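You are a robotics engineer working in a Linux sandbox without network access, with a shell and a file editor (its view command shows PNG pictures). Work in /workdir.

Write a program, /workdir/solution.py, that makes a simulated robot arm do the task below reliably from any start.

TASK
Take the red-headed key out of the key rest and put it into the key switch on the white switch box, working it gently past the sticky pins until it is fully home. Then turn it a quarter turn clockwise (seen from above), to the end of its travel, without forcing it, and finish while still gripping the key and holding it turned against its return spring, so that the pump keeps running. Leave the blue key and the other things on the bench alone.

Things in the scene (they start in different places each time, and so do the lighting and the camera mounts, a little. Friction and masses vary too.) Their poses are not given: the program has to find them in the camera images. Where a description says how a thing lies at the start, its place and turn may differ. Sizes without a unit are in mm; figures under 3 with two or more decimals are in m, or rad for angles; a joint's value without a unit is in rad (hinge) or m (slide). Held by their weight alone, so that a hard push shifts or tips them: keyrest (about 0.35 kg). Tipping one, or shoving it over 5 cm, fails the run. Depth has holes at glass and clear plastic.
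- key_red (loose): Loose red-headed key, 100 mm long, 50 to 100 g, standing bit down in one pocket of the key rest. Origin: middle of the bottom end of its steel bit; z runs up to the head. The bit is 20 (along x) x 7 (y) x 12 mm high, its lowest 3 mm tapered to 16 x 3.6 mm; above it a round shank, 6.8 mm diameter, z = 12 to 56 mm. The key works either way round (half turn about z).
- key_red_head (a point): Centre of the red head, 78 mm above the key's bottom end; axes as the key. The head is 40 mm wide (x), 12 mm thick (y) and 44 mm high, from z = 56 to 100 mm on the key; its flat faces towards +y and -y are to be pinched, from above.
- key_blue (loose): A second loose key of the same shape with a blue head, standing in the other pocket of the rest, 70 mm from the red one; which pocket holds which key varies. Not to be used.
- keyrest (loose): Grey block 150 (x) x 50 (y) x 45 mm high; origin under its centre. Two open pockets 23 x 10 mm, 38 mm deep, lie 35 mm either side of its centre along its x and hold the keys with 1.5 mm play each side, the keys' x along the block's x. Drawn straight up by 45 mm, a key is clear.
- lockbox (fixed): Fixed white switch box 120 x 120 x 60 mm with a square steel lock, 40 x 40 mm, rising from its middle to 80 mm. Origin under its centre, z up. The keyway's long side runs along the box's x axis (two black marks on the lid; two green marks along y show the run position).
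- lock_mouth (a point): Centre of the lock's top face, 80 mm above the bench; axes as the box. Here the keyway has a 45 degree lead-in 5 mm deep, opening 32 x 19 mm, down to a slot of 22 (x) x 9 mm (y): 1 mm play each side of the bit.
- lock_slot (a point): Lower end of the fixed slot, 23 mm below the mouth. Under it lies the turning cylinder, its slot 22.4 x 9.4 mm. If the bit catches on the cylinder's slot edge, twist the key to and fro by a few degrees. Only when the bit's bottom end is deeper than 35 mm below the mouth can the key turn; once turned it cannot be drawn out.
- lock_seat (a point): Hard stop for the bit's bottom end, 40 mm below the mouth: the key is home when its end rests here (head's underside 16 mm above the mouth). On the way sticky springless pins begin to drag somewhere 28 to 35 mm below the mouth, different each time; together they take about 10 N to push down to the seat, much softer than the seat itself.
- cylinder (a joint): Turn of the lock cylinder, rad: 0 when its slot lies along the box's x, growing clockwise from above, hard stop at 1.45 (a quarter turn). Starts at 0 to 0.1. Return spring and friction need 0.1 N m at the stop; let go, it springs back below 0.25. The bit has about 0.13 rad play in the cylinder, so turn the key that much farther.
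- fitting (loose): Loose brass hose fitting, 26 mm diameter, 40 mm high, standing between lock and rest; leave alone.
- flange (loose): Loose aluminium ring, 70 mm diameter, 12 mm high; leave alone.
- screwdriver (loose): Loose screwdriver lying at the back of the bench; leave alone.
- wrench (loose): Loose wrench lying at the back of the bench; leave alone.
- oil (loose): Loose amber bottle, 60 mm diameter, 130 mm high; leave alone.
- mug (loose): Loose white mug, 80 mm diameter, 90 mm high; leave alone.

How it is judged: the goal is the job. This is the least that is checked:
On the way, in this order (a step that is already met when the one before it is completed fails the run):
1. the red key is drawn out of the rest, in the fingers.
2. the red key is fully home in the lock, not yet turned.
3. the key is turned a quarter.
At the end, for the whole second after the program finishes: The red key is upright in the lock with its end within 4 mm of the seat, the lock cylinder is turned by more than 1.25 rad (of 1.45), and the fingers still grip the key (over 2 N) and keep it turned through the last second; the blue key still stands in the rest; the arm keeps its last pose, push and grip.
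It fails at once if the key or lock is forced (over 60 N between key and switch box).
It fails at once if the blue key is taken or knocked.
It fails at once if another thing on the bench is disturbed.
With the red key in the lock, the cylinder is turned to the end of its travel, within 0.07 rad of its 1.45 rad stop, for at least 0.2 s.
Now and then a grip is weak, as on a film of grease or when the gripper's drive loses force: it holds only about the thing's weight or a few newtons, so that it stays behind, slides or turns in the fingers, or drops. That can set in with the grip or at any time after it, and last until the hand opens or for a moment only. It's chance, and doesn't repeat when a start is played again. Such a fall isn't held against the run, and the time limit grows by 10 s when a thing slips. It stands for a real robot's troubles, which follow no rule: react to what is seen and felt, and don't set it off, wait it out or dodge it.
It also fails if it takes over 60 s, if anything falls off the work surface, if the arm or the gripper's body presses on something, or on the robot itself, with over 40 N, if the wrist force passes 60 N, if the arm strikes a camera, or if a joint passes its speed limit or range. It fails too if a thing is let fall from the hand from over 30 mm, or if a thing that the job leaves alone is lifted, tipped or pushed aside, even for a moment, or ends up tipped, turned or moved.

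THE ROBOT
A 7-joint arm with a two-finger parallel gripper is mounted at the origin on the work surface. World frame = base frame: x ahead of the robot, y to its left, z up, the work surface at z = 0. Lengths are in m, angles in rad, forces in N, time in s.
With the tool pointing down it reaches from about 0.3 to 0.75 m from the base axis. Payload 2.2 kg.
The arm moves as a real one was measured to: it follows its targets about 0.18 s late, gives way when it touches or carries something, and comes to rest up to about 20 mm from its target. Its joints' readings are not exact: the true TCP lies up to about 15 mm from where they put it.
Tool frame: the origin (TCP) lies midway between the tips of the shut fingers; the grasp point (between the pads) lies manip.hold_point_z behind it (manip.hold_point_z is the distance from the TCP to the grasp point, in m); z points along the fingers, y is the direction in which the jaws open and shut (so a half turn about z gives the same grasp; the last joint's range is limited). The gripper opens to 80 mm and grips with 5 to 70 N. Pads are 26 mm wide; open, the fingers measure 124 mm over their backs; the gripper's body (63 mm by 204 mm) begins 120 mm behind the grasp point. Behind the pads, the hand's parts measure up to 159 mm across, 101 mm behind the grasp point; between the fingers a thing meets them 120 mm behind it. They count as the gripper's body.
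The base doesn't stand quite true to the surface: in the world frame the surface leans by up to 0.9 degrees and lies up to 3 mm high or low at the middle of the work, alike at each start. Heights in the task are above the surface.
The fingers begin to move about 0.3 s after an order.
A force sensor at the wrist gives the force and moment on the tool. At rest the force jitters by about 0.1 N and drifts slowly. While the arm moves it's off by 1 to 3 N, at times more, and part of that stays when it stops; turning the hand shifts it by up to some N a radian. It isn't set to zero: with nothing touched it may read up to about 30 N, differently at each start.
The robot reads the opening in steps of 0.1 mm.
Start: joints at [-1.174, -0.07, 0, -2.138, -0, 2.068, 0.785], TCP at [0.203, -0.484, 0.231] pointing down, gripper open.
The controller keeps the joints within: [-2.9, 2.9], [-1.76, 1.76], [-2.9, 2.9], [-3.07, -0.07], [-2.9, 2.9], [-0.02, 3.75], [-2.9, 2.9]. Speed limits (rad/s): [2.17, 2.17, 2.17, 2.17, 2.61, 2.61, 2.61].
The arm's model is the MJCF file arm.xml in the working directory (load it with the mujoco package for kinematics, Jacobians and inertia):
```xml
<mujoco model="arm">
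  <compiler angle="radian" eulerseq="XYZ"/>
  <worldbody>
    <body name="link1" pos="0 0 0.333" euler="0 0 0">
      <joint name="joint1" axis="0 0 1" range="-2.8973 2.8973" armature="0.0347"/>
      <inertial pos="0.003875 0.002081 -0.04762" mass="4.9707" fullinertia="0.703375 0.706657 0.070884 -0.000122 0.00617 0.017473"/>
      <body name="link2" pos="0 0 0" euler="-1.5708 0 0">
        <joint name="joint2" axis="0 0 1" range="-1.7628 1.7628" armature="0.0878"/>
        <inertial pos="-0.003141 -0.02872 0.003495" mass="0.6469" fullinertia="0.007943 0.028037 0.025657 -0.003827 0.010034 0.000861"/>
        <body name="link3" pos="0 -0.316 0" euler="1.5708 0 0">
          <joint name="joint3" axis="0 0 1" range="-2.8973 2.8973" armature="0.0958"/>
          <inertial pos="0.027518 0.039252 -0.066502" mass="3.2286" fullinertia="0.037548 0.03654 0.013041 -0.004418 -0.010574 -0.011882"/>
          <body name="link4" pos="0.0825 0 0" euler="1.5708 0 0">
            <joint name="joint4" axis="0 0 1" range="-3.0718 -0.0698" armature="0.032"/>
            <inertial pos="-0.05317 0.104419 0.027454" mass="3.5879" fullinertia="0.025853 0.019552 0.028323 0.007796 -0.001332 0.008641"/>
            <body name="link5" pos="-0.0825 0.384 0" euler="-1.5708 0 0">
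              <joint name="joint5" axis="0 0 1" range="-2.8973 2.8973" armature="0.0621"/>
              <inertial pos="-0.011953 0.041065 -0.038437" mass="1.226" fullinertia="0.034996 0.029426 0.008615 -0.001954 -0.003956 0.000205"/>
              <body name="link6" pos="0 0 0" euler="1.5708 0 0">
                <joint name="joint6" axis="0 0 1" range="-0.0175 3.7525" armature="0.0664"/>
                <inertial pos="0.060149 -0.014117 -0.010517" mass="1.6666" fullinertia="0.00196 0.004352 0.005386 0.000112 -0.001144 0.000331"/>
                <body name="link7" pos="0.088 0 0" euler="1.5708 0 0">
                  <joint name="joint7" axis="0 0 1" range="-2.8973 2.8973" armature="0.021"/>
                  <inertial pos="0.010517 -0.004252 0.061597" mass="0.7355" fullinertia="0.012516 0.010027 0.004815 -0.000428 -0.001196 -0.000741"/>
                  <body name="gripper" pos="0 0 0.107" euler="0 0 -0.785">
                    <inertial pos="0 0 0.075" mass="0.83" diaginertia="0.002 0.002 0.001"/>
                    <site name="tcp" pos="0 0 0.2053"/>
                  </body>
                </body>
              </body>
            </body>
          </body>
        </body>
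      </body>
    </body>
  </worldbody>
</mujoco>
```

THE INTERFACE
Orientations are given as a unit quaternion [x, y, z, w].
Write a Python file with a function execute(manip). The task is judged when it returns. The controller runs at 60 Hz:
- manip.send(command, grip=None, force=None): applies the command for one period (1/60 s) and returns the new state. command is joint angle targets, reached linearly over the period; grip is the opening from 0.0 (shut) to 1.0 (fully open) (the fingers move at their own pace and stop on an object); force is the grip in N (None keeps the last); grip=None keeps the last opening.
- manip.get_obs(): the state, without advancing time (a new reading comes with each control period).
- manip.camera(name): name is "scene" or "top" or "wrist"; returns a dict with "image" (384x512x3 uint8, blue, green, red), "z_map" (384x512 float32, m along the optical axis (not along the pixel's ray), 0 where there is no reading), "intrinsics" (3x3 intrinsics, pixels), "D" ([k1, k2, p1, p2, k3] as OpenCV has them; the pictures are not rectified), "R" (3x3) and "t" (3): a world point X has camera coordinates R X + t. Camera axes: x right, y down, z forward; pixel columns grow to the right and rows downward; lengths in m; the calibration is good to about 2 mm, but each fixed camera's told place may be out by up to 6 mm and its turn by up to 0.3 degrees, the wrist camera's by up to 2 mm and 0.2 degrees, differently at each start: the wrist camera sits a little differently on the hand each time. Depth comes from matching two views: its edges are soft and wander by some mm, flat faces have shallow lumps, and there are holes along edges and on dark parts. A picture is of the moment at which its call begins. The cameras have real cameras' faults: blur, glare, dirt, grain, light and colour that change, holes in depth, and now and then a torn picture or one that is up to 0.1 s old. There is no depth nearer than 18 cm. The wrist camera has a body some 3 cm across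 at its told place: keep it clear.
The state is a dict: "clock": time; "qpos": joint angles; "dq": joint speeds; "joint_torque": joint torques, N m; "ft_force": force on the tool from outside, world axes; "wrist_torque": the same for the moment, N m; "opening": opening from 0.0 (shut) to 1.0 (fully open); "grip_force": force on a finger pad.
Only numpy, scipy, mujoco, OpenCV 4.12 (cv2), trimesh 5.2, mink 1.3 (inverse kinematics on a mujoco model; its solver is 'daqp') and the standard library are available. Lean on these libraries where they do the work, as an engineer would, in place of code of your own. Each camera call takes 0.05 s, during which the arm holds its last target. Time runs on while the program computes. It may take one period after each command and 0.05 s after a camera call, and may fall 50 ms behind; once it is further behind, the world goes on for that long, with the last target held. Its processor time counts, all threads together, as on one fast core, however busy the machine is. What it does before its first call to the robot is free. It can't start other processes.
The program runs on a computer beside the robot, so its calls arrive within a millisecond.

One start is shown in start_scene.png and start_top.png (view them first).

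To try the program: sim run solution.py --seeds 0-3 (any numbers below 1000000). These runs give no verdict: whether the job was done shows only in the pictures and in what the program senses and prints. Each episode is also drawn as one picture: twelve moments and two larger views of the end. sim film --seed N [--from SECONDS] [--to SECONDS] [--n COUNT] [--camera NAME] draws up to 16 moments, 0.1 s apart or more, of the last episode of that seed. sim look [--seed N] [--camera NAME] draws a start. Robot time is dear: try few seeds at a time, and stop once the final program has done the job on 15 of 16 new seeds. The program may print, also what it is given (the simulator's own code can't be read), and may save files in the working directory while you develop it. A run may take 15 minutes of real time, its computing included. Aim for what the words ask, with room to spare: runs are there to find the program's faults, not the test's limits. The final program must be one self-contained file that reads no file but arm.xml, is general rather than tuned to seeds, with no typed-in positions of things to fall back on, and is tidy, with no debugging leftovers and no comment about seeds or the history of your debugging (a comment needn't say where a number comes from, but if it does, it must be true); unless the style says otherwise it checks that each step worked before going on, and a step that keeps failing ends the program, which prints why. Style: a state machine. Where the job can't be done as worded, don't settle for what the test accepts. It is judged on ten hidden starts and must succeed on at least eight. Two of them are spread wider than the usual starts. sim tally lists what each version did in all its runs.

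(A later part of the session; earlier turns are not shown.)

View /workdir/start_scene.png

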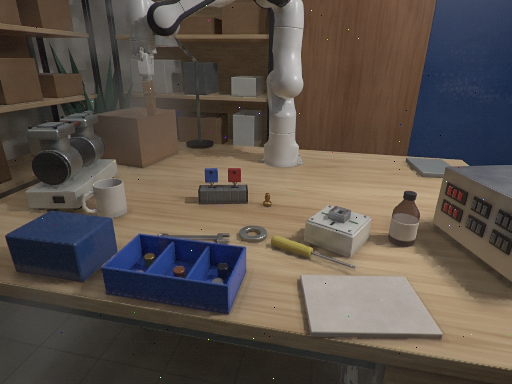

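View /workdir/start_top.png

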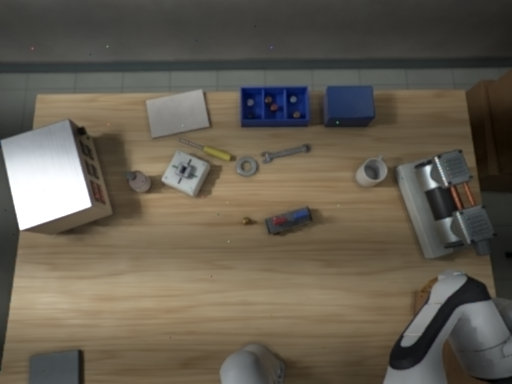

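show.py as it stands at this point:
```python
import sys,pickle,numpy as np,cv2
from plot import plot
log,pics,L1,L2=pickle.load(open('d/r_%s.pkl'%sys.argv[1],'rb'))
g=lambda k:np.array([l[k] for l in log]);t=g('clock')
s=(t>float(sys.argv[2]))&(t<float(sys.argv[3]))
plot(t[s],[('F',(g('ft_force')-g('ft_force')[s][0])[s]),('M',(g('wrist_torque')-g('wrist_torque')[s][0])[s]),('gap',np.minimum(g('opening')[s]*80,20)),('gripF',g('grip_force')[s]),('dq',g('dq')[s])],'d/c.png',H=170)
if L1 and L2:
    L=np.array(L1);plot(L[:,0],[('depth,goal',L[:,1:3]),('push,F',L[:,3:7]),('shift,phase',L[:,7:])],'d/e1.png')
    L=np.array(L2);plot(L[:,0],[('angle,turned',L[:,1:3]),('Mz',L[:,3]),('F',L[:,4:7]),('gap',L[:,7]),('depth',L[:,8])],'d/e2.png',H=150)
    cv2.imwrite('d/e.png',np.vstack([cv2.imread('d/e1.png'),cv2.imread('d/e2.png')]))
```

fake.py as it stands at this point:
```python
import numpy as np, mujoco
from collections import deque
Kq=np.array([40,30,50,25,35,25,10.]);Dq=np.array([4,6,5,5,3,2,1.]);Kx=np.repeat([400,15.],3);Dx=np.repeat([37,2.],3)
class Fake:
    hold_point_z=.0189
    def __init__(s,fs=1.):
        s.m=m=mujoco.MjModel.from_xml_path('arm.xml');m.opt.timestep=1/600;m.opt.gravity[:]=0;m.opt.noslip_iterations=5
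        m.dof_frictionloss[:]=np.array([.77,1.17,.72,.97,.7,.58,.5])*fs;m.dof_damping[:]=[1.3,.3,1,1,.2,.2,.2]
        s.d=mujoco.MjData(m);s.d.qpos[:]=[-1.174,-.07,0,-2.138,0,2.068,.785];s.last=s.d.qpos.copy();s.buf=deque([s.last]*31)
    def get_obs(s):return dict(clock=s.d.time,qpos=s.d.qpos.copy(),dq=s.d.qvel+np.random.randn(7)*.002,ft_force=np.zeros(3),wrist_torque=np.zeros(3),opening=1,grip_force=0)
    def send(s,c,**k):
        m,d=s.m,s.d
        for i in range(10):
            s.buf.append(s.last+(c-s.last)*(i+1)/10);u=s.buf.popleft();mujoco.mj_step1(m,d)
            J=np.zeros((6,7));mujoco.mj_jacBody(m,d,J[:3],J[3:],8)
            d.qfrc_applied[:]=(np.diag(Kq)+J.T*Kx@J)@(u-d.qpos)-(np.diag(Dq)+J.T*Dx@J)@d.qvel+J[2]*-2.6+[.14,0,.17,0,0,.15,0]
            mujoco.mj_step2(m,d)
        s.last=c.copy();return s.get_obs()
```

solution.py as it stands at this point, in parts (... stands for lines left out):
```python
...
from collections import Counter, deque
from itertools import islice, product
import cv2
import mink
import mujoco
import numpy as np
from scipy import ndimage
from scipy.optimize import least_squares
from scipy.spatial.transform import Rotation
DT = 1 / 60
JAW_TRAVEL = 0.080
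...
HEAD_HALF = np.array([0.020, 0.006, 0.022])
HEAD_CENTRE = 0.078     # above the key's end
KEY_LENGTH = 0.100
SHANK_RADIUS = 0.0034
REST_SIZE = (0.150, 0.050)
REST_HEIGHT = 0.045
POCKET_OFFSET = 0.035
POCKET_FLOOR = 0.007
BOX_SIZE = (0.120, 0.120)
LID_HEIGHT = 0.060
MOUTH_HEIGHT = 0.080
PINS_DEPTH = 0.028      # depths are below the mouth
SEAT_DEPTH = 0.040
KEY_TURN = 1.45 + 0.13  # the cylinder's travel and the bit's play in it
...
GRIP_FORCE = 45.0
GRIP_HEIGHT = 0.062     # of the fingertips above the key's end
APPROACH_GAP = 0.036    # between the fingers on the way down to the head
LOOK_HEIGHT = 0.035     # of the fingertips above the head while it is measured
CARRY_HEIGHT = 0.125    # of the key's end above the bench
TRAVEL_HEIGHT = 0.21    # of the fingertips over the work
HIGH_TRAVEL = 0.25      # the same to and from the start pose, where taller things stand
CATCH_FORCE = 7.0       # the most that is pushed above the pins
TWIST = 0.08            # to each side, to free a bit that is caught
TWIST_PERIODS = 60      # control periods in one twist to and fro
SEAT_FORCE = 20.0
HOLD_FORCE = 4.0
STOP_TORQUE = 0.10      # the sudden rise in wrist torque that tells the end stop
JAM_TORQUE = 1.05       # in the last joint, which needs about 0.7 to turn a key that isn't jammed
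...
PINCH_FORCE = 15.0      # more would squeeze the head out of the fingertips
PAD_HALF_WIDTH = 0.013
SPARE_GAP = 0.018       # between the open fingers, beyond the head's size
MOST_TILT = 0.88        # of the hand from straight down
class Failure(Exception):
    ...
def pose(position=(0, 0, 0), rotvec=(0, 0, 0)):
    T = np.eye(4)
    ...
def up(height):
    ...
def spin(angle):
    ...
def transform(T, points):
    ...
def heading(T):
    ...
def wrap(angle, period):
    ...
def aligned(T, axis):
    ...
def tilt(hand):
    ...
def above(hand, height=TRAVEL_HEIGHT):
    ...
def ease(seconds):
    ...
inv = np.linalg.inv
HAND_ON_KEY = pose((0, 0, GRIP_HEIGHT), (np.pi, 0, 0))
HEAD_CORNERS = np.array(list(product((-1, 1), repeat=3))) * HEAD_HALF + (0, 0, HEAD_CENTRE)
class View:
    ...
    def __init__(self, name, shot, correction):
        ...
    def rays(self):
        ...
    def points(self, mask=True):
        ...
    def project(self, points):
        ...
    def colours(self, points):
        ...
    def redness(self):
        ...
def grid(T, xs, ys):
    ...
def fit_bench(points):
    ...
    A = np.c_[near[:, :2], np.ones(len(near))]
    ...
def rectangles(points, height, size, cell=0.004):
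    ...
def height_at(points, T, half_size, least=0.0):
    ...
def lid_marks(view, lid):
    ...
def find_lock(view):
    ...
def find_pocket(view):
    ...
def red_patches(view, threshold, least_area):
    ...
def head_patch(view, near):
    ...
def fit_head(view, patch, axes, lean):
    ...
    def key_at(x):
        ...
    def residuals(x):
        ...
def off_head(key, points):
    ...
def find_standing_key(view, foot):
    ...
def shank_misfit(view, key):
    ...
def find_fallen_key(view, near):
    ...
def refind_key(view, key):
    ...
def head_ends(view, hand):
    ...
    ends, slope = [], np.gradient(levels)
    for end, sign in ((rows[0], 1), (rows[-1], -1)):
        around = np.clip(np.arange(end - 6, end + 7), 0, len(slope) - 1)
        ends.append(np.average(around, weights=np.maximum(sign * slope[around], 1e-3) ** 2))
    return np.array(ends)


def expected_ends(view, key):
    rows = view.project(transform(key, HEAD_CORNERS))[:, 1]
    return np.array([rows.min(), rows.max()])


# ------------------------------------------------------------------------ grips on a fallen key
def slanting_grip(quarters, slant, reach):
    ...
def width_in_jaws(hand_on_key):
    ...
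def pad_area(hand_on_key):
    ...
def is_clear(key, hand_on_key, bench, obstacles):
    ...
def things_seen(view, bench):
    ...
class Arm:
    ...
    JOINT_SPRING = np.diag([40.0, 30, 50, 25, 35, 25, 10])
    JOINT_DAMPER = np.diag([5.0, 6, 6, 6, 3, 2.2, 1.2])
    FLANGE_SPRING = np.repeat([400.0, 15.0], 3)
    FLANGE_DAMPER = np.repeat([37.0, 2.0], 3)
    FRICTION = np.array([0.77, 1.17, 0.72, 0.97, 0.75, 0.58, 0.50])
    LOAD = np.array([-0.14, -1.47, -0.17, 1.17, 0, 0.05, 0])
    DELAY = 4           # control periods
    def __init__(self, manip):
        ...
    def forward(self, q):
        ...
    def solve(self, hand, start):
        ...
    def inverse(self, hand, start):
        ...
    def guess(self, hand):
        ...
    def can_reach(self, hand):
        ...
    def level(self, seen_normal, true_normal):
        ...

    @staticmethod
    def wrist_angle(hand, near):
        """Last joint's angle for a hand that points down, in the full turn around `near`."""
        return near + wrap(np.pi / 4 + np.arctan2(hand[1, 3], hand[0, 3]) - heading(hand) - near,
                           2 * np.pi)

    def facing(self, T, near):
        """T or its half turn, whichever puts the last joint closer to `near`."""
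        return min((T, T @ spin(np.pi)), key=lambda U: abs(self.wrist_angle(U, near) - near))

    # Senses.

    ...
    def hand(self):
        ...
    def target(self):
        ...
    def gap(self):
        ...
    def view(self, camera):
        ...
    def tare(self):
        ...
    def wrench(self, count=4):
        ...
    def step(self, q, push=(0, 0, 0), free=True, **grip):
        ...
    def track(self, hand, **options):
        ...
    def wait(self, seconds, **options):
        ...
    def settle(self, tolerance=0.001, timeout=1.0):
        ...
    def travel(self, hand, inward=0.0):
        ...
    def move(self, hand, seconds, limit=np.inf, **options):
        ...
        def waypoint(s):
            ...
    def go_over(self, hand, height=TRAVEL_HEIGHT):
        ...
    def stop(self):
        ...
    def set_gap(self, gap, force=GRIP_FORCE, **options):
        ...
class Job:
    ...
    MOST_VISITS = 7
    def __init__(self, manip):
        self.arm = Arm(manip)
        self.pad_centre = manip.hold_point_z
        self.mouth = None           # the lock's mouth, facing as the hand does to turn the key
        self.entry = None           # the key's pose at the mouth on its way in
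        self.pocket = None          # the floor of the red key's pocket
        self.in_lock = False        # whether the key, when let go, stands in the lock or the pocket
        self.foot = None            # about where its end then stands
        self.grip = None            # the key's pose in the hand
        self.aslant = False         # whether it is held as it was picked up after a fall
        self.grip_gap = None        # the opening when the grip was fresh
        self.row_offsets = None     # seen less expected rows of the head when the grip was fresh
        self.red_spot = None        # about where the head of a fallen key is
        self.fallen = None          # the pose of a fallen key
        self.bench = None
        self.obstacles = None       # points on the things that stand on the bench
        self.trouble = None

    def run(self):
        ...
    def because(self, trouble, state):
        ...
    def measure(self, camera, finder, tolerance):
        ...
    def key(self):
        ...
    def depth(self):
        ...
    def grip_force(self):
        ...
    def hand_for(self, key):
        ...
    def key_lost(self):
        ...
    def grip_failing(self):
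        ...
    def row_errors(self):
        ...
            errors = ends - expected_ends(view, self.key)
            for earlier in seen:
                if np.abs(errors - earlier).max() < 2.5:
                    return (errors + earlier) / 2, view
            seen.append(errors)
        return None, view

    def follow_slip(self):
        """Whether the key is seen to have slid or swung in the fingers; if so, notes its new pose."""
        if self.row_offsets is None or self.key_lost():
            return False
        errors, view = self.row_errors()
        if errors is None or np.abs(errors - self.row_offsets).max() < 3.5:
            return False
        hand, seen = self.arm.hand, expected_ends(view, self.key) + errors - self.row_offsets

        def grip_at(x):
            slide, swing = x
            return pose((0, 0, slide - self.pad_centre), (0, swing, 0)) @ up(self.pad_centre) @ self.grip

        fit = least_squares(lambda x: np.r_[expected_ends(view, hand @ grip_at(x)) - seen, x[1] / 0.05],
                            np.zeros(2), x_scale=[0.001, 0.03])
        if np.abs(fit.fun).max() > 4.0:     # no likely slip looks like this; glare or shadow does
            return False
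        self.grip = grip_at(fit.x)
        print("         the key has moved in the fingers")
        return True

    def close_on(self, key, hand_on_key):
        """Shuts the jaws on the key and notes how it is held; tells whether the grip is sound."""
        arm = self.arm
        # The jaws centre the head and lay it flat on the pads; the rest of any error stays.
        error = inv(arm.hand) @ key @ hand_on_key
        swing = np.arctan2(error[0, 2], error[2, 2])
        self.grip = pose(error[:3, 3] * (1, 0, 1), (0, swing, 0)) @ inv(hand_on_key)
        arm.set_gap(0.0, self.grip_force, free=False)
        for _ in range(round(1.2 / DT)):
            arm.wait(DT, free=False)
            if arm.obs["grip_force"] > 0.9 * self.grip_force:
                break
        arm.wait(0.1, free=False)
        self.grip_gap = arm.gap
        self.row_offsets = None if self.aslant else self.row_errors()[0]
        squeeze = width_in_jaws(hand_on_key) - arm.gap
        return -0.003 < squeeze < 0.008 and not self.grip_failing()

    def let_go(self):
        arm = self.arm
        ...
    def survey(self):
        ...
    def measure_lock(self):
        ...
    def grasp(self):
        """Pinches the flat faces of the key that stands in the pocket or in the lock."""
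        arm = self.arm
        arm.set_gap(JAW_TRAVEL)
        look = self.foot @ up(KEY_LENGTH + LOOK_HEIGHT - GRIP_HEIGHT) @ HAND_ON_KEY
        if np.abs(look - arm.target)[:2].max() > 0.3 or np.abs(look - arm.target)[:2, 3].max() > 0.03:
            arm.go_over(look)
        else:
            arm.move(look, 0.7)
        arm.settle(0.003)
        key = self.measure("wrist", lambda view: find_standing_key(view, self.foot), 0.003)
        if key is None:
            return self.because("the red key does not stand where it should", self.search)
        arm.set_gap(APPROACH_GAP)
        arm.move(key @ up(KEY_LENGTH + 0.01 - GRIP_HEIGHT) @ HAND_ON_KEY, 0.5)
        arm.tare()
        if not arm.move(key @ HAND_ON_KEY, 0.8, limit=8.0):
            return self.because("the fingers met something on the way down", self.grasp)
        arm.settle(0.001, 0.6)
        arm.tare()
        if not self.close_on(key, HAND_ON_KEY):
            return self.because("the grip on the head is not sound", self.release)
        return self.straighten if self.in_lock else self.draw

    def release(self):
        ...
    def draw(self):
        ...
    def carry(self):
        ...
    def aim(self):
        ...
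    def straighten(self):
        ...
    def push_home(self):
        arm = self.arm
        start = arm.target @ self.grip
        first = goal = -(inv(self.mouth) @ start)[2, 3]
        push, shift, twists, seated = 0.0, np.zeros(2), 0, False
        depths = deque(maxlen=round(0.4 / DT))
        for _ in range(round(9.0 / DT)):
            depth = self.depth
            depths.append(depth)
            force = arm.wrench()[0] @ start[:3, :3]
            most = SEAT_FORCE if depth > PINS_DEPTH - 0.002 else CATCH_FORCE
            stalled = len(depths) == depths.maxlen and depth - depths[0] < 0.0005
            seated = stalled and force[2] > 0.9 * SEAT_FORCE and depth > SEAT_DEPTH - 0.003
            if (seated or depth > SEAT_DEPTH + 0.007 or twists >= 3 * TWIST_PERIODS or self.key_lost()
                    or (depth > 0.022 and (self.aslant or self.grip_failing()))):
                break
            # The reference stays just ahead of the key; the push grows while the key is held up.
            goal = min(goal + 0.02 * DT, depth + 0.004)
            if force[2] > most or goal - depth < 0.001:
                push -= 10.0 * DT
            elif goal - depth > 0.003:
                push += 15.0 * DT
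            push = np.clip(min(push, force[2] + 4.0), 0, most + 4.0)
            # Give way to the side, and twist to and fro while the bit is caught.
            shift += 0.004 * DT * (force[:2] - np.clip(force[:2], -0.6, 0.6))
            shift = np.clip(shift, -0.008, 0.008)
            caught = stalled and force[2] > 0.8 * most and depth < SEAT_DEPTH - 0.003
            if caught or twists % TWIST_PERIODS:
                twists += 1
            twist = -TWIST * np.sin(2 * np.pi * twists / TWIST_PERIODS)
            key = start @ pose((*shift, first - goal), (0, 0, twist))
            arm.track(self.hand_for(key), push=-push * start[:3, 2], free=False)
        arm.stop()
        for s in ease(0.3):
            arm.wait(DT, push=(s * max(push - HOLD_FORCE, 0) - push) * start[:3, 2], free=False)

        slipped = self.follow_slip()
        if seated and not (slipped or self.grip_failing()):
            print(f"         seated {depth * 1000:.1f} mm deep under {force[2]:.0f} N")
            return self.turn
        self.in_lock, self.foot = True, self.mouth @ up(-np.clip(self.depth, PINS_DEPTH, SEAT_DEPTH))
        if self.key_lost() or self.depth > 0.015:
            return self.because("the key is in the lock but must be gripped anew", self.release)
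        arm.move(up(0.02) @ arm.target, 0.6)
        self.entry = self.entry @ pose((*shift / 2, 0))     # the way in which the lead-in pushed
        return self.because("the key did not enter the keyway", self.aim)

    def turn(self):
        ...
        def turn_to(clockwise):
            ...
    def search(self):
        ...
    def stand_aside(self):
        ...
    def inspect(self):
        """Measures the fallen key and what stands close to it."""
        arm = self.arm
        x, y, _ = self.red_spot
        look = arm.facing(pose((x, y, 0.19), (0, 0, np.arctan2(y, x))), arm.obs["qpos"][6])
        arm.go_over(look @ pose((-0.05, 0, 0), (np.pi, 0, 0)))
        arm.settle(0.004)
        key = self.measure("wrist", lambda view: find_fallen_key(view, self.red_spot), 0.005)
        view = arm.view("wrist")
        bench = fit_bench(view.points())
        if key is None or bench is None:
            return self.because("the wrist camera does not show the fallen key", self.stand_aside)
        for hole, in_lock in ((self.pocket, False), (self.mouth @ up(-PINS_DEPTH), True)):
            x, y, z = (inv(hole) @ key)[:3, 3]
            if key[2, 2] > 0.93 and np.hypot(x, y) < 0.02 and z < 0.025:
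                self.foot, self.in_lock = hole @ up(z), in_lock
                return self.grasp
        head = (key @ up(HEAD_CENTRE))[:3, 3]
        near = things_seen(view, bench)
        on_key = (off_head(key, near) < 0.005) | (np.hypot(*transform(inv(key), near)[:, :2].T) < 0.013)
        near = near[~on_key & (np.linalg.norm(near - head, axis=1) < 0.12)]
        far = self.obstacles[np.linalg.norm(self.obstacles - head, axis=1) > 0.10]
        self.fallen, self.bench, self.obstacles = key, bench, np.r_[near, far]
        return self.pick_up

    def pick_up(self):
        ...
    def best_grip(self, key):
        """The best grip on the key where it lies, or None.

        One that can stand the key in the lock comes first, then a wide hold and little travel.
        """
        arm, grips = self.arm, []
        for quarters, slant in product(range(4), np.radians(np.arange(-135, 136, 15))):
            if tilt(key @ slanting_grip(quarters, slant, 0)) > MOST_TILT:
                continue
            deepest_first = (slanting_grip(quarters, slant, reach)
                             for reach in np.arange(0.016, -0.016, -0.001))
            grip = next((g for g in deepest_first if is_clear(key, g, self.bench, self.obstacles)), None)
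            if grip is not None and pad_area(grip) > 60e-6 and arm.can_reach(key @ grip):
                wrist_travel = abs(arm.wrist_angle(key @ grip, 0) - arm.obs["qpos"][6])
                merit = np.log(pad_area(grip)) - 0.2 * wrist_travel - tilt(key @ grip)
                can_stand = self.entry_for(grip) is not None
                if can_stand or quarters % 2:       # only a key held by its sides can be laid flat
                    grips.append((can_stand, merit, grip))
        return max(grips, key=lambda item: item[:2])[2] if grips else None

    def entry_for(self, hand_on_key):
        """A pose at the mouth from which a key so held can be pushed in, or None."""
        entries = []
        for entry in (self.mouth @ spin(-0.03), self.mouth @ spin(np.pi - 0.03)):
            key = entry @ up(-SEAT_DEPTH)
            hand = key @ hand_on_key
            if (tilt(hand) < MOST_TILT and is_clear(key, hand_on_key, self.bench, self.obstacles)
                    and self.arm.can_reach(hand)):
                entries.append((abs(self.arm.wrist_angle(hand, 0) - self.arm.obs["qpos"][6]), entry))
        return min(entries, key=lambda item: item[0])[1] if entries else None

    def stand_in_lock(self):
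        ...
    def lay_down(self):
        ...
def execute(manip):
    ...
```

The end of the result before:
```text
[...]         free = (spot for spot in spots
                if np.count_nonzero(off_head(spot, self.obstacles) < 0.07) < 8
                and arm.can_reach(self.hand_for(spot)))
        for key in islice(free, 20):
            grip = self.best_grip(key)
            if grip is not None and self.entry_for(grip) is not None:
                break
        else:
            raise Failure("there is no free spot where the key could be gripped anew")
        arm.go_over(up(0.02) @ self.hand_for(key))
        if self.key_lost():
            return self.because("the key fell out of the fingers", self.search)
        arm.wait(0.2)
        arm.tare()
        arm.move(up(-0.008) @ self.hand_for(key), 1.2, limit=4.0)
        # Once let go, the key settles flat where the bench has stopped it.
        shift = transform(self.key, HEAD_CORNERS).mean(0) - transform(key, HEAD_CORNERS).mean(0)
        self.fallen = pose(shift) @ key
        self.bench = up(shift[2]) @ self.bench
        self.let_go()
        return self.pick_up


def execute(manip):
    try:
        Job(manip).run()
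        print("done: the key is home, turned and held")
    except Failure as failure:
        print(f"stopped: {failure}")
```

```bash
cd /workdir; python - <<'E'
from solution import *
import pickle
rows=[]
for tag in (4333,4973):
    log,pics,_,_=pickle.load(open('d/r_%d.pkl'%tag,'rb'));r=[]
    for n,p,o in pics:
        if n=='wrist' and o['opening']<.2:
            im=cv2.resize(p['image'][150:350,210:290],None,fx=1.5,fy=1.5);cv2.putText(im,'%.1f'%o['clock'],(0,14),0,.5,(255,255,255));r.append(im)
    r=r[:14];rows.append(np.hstack(r+[r[0]*0]*(14-len(r))))
cv2.imwrite('d/a.png',np.vstack(rows))
E
python show.py 4973 19 27
```

View /workdir/d/a.png

View /workdir/d/c.png

View /workdir/pics/film_40_28.png

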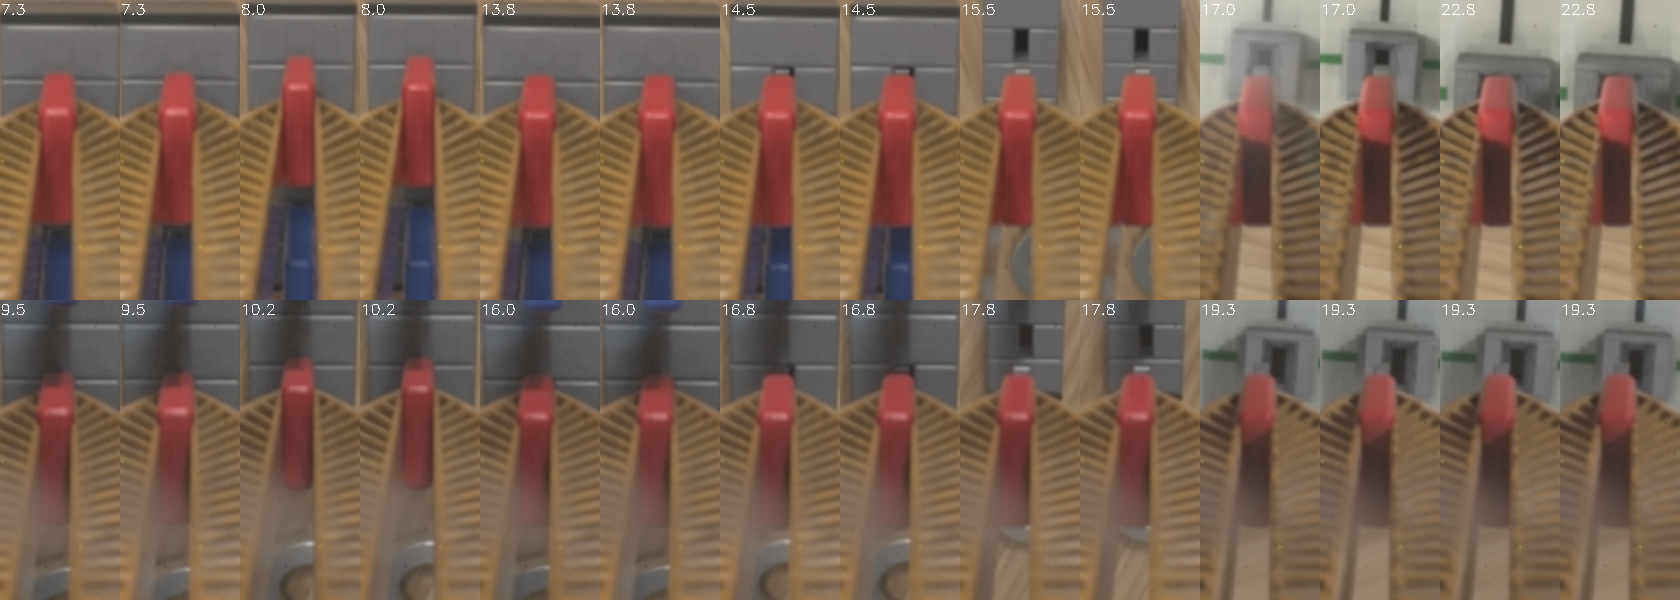

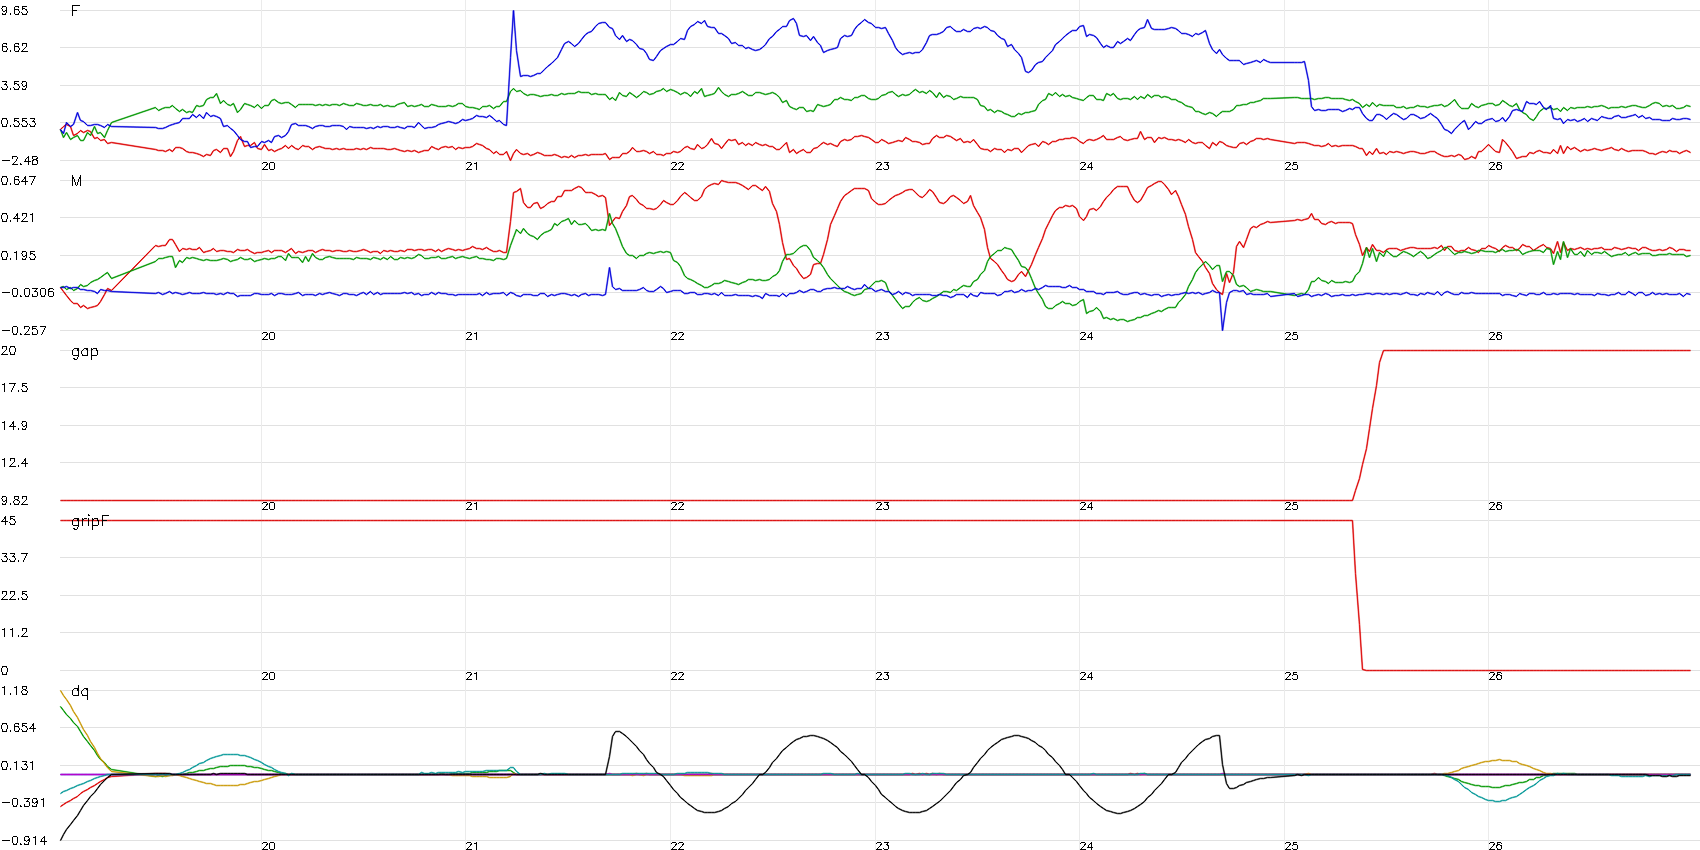

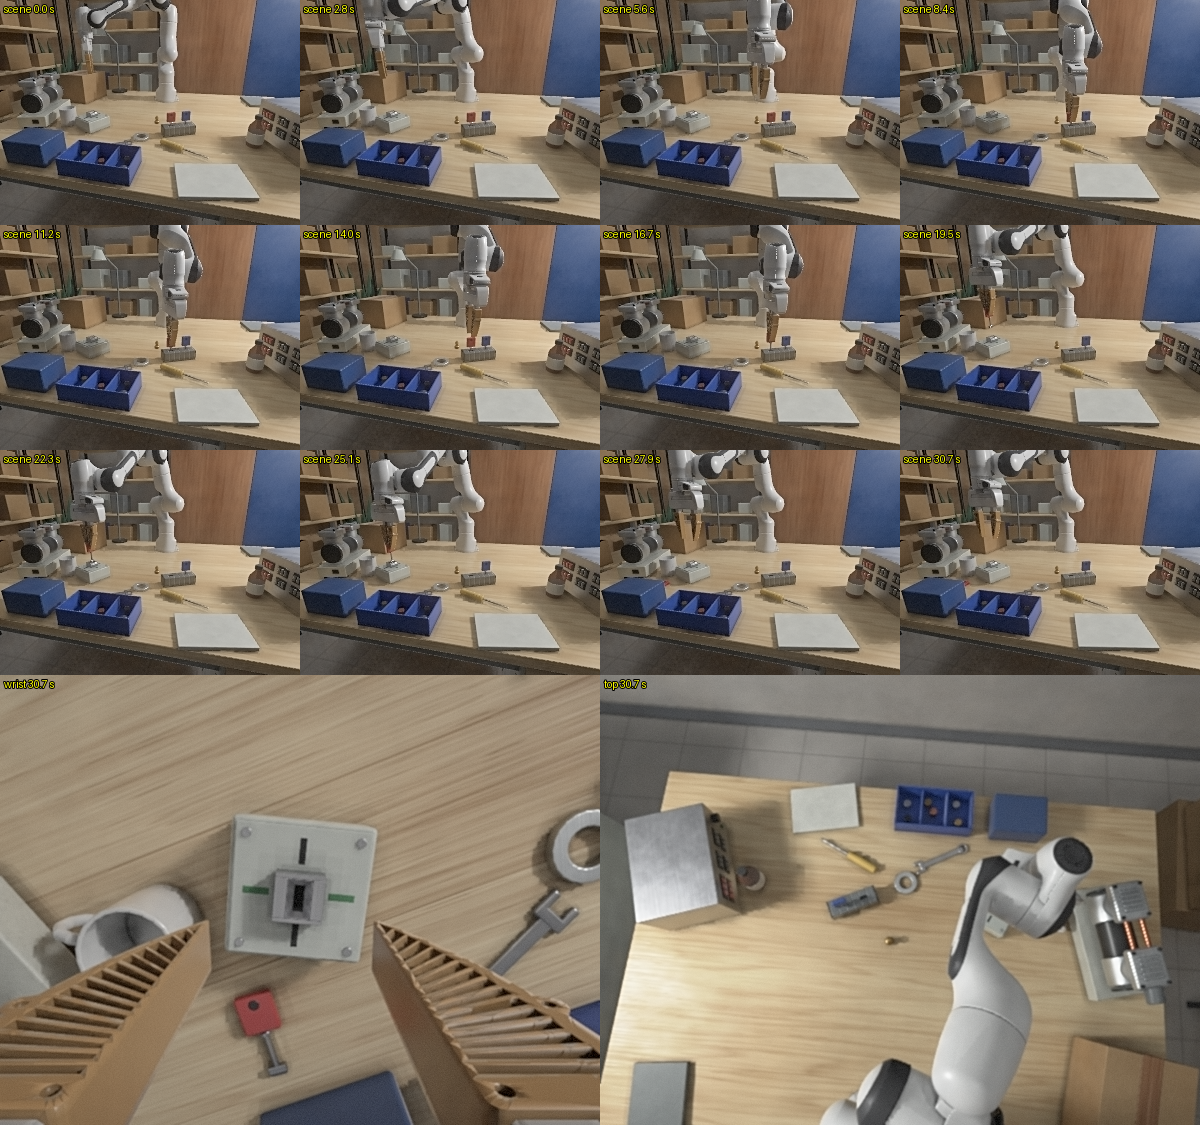

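```bash
cd /workdir; python - <<'E'
s=open('solution.py').read()
def R(a,b,n=1):
    global s
    assert s.count(a)==n,(s.count(a),a)
    s=s.replace(a,b)
def between(a,b,new):
    global s
    i=s.index(a);j=s.index(b,i) if b else len(s);s=s[:i]+new+s[j:]
R('''def expected_ends(''','''def sideways_error(view, key):
    """How far along its y the held head is seen from where it should be; 0 if that is unclear."""
    front = np.sign((view.from_world @ key)[1, 0]) * -HEAD_HALF[0]
    face = key @ pose((front, 0, HEAD_CENTRE - 0.008), (0, np.pi / 2, 0))
    across = np.linspace(-0.012, 0.012, 49)
    b, g, r = view.colours(grid(face, np.linspace(-0.006, 0.006, 7), across)).mean(0).T
    red = np.minimum(r - 2 * g + b, r - b)
    covered = across[red > red.max() / 2]
    return covered.mean() if len(covered) and 0.008 < np.ptp(covered) < 0.015 else 0.0


def expected_ends(''')
between("    def follow_slip","    def close_on",'''    def follow_slip(self):
        """Whether the key is seen to have slid or swung in the jaws; if so, notes its new pose."""
        if self.row_offsets is None or self.key_lost():
            return False
        errors, view = self.row_errors()
        if errors is None:
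            return False
        # A slip moves both ends of the head the same way; glare or shadow moves only one.
        moved = errors - self.row_offsets
        if np.abs(moved).max() < 3.5 or not 0.25 < moved[0] / moved[1] < 2.0:
            return False
        hand, seen = self.arm.hand, expected_ends(view, self.key) + moved

        def grip_at(slide, swing):
            pivot = pose((0, 0, slide - self.pad_centre), (0, swing, 0))
            return pivot @ up(self.pad_centre) @ self.grip

        def residuals(x):
            return np.r_[expected_ends(view, hand @ grip_at(*x)) - seen, x[1] / 0.05]

        self.grip = grip_at(*least_squares(residuals, np.zeros(2), x_scale=[0.001, 0.03]).x)
        print("         the key has moved in the fingers")
        return True

''')
R('''        self.row_offsets = None if self.aslant else self.row_errors()[0]
''','''        self.row_offsets = None
        if not self.aslant:
            # The lock was located with the same camera, so the key is put where that sees it.
            self.row_offsets, view = self.row_errors()
            aside = np.clip(sideways_error(view, self.key), -0.003, 0.003)
            self.grip = self.grip @ pose((0, aside, 0))
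''')
R('''        self.in_lock, self.foot = True, self.mouth @ up(-np.clip(self.depth, PINS_DEPTH, SEAT_DEPTH))
        if self.key_lost() or self.depth > 0.015:
''','''        if self.key_lost() or min(depth, self.depth) > 0.015:
            self.in_lock = True
            self.foot = self.mouth @ up(-np.clip(self.depth, PINS_DEPTH, SEAT_DEPTH))
''')
R('''            if (seated or depth > SEAT_DEPTH + 0.007 or twists >= 3 * TWIST_PERIODS or self.key_lost()
                    or (depth > 0.022 and (self.aslant or self.grip_failing()))):
''','''            stuck = twists >= 4 * TWIST_PERIODS
            slides = depth > SEAT_DEPTH + 0.007 or self.key_lost()
            too_weak = depth > 0.022 and (self.aslant or self.grip_failing())
            if seated or stuck or slides or too_weak:
''')
R('''        if np.abs(look - arm.target)[:2].max() > 0.3 or np.abs(look - arm.target)[:2, 3].max() > 0.03:
''','''        away = np.abs(look - arm.target)
        if away[:3, :3].max() > 0.3 or away[:2, 3].max() > 0.03:
''')
R('''        on_key = (off_head(key, near) < 0.005) | (np.hypot(*transform(inv(key), near)[:, :2].T) < 0.013)
''','''        off_axis = np.hypot(*transform(inv(key), near)[:, :2].T)
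        on_key = (off_head(key, near) < 0.005) | (off_axis < 0.013)
''')
R('''            deepest_first = (slanting_grip(quarters, slant, reach)
                             for reach in np.arange(0.016, -0.016, -0.001))
            grip = next((g for g in deepest_first if is_clear(key, g, self.bench, self.obstacles)), None)
''','''            deepest_first = (slanting_grip(quarters, slant, reach)
                             for reach in np.arange(0.016, -0.016, -0.001))
            clear = (g for g in deepest_first if is_clear(key, g, self.bench, self.obstacles))
            grip = next(clear, None)
''')
R('''                entries.append((abs(self.arm.wrist_angle(hand, 0) - self.arm.obs["qpos"][6]), entry))
''','''                entries.append((self.arm.wrist_travel(hand), entry))
''')
R('''                wrist_travel = abs(arm.wrist_angle(key @ grip, 0) - arm.obs["qpos"][6])
                merit = np.log(pad_area(grip)) - 0.2 * wrist_travel - tilt(key @ grip)
''','''                effort = 0.2 * arm.wrist_travel(key @ grip) + tilt(key @ grip)
                merit = np.log(pad_area(grip)) - effort
''')
R('''    def facing(self''','''    def wrist_travel(self, hand):
        return abs(self.wrist_angle(hand, 0) - self.obs["qpos"][6])

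    def facing(self''')
R('''        look = arm.facing(pose((x, y, 0.19), (0, 0, np.arctan2(y, x))), arm.obs["qpos"][6])
        arm.go_over(look @ pose((-0.05, 0, 0), (np.pi, 0, 0)))
''','''        over = arm.facing(pose((x, y, 0.19), (0, 0, np.arctan2(y, x))), arm.obs["qpos"][6])
        look = over @ pose((-0.05, 0, 0), (np.pi, 0, 0))
        if not arm.can_reach(look):
            look = over @ spin(np.pi) @ pose((-0.05, 0, 0), (np.pi, 0, 0))
        arm.go_over(look)
''' if 0 else '''        look = arm.facing(pose((x, y, 0.19), (0, 0, np.arctan2(y, x))), arm.obs["qpos"][6])
        if np.hypot(x, y) > 0.72:
            raise Failure("the key has fallen out of reach")
        arm.go_over(look @ pose((-0.05, 0, 0), (np.pi, 0, 0)))
''')
open('solution.py','w').write(s)
E
python - <<'E'
from solution import *
from fake import Fake
import pickle,glob
a=Arm(Fake())
for f in sorted(glob.glob('d/r_*')):
    log,pics,_,_=pickle.load(open(f,'rb'));out=[]
    for n,p,o in pics:
        if n=='wrist' and .11<o['opening']<.14 and abs(o['dq']).max()<.02:
            k=a.forward(o['qpos'])@inv(HAND_ON_KEY);out.append(round(float(sideways_error(View(n,p,np.eye(4)),k))*1e3,1))
    print(f,out)
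E
awk 'length>100{print FNR": "$0}' solution.py
```

```text
d/r_1885.pkl [-1.2, -1.0, 0.0, 0.0, 0.0, 0.0]
d/r_1937.pkl [0.5, 0.5, 2.2, 2.2, 2.2, 2.2]
d/r_2245.pkl [-0.5, -0.5, -0.8, -0.8, -0.5, -0.5, -0.5, -0.5]
d/r_247.pkl [-1.0, -1.0, -1.3, -1.3, -1.3, -1.0, -0.5, -0.5, -0.5, -0.5, -1.0, -1.0, -0.8, -1.0, -1.0, -1.0]
d/r_253.pkl [0.3, 0.5, 0.3, 0.3, 0.3, 0.3, -0.3, -0.5, -0.5, -0.3]
d/r_2639.pkl [-0.3, -0.3, -0.3, -0.3, -0.3, -0.3, -0.3, -0.3, -0.8, -0.8]
d/r_2899.pkl [1.0, 1.0]
d/r_3283.pkl [0.0, 0.0, 0.0, 0.0, 0.0, 0.0, -0.8, -0.8]
d/r_3359.pkl [2.0, 2.0, 0.0, 0.0, 0.0, 0.0]
d/r_4325.pkl [-0.8, -0.8, -1.7, -1.5, -1.7, -1.5]
d/r_4333.pkl [0.5, 0.8, 0.5, 0.5, 0.3, 0.3, 1.0, 1.0]
d/r_4973.pkl [-0.2, 0.0, 0.2, 0.3]
d/r_5854.pkl [0.3, 0.3, 0.3, 0.0, -0.8, -1.0, -0.5, -0.5, -0.8, -0.8, -0.8, -0.8]
d/r_595.pkl [0.3, 0.3, 0.3, 0.3, 0.5, 0.5, 0.5, 0.5, -0.3, -0.3]
d/r_6074.pkl [0.5, 0.8, 1.5, 1.5, 0.0, 0.0, 1.0, 1.0]
d/r_6187.pkl [0.0, 0.0, 0.0, 0.0, 0.2, 0.2, -0.8, -1.0, -0.8, -0.8, -0.8, -0.8]
d/r_6553.pkl [0.5, 0.3, 0.5, 0.5, 0.5, 0.5, -0.2, -0.2, 1.3, 1.3]
d/r_6929.pkl [0.0, 0.0, 0.0, 0.0, 0.0, 0.0]
d/r_7202.pkl [0.5, 0.5, 0.3, 0.5, 0.3, 0.3, 0.3, 0.3, -0.5, -0.3, -0.8, -0.8, 0.0, 0.3]
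d/r_7410.pkl [-0.5, -0.8, -0.3, -0.5, -0.5, -0.5, -0.3, -0.5, -0.3, -0.3]
d/r_8003.pkl [0.0, -0.3, -0.3, -0.3, 0.0, 0.0, 0.3, 0.8, 0.3, 0.3, -0.5, -0.3]
d/r_8512.pkl [1.3, 1.3, 0.8, 0.8, 0.8, 0.8, 1.0, 1.0]
292:     """Key pose that fits the head's patch, and the misfit. `lean` is the likely tilt from `axes`."""
505:         q[0], q[6] = np.arctan2(hand[1, 3], hand[0, 3]), np.clip(self.wrist_angle(hand, 0), -2.8, 2.8)
513:             if q is None or min(q - low) < 0.15 or min(high - q) < 0.15 or q[5] > 2.85 or q[3] > -1.1:
554:         return View(camera, self.manip.camera(camera), correction if camera == "wrist" else np.eye(4))
731:         """Seen less expected picture rows of the held head's ends (None if unsure), and the view."""
992:         return self.because(f"the key is not held at its stop (turned {angle:.2f} rad)", self.release)
```

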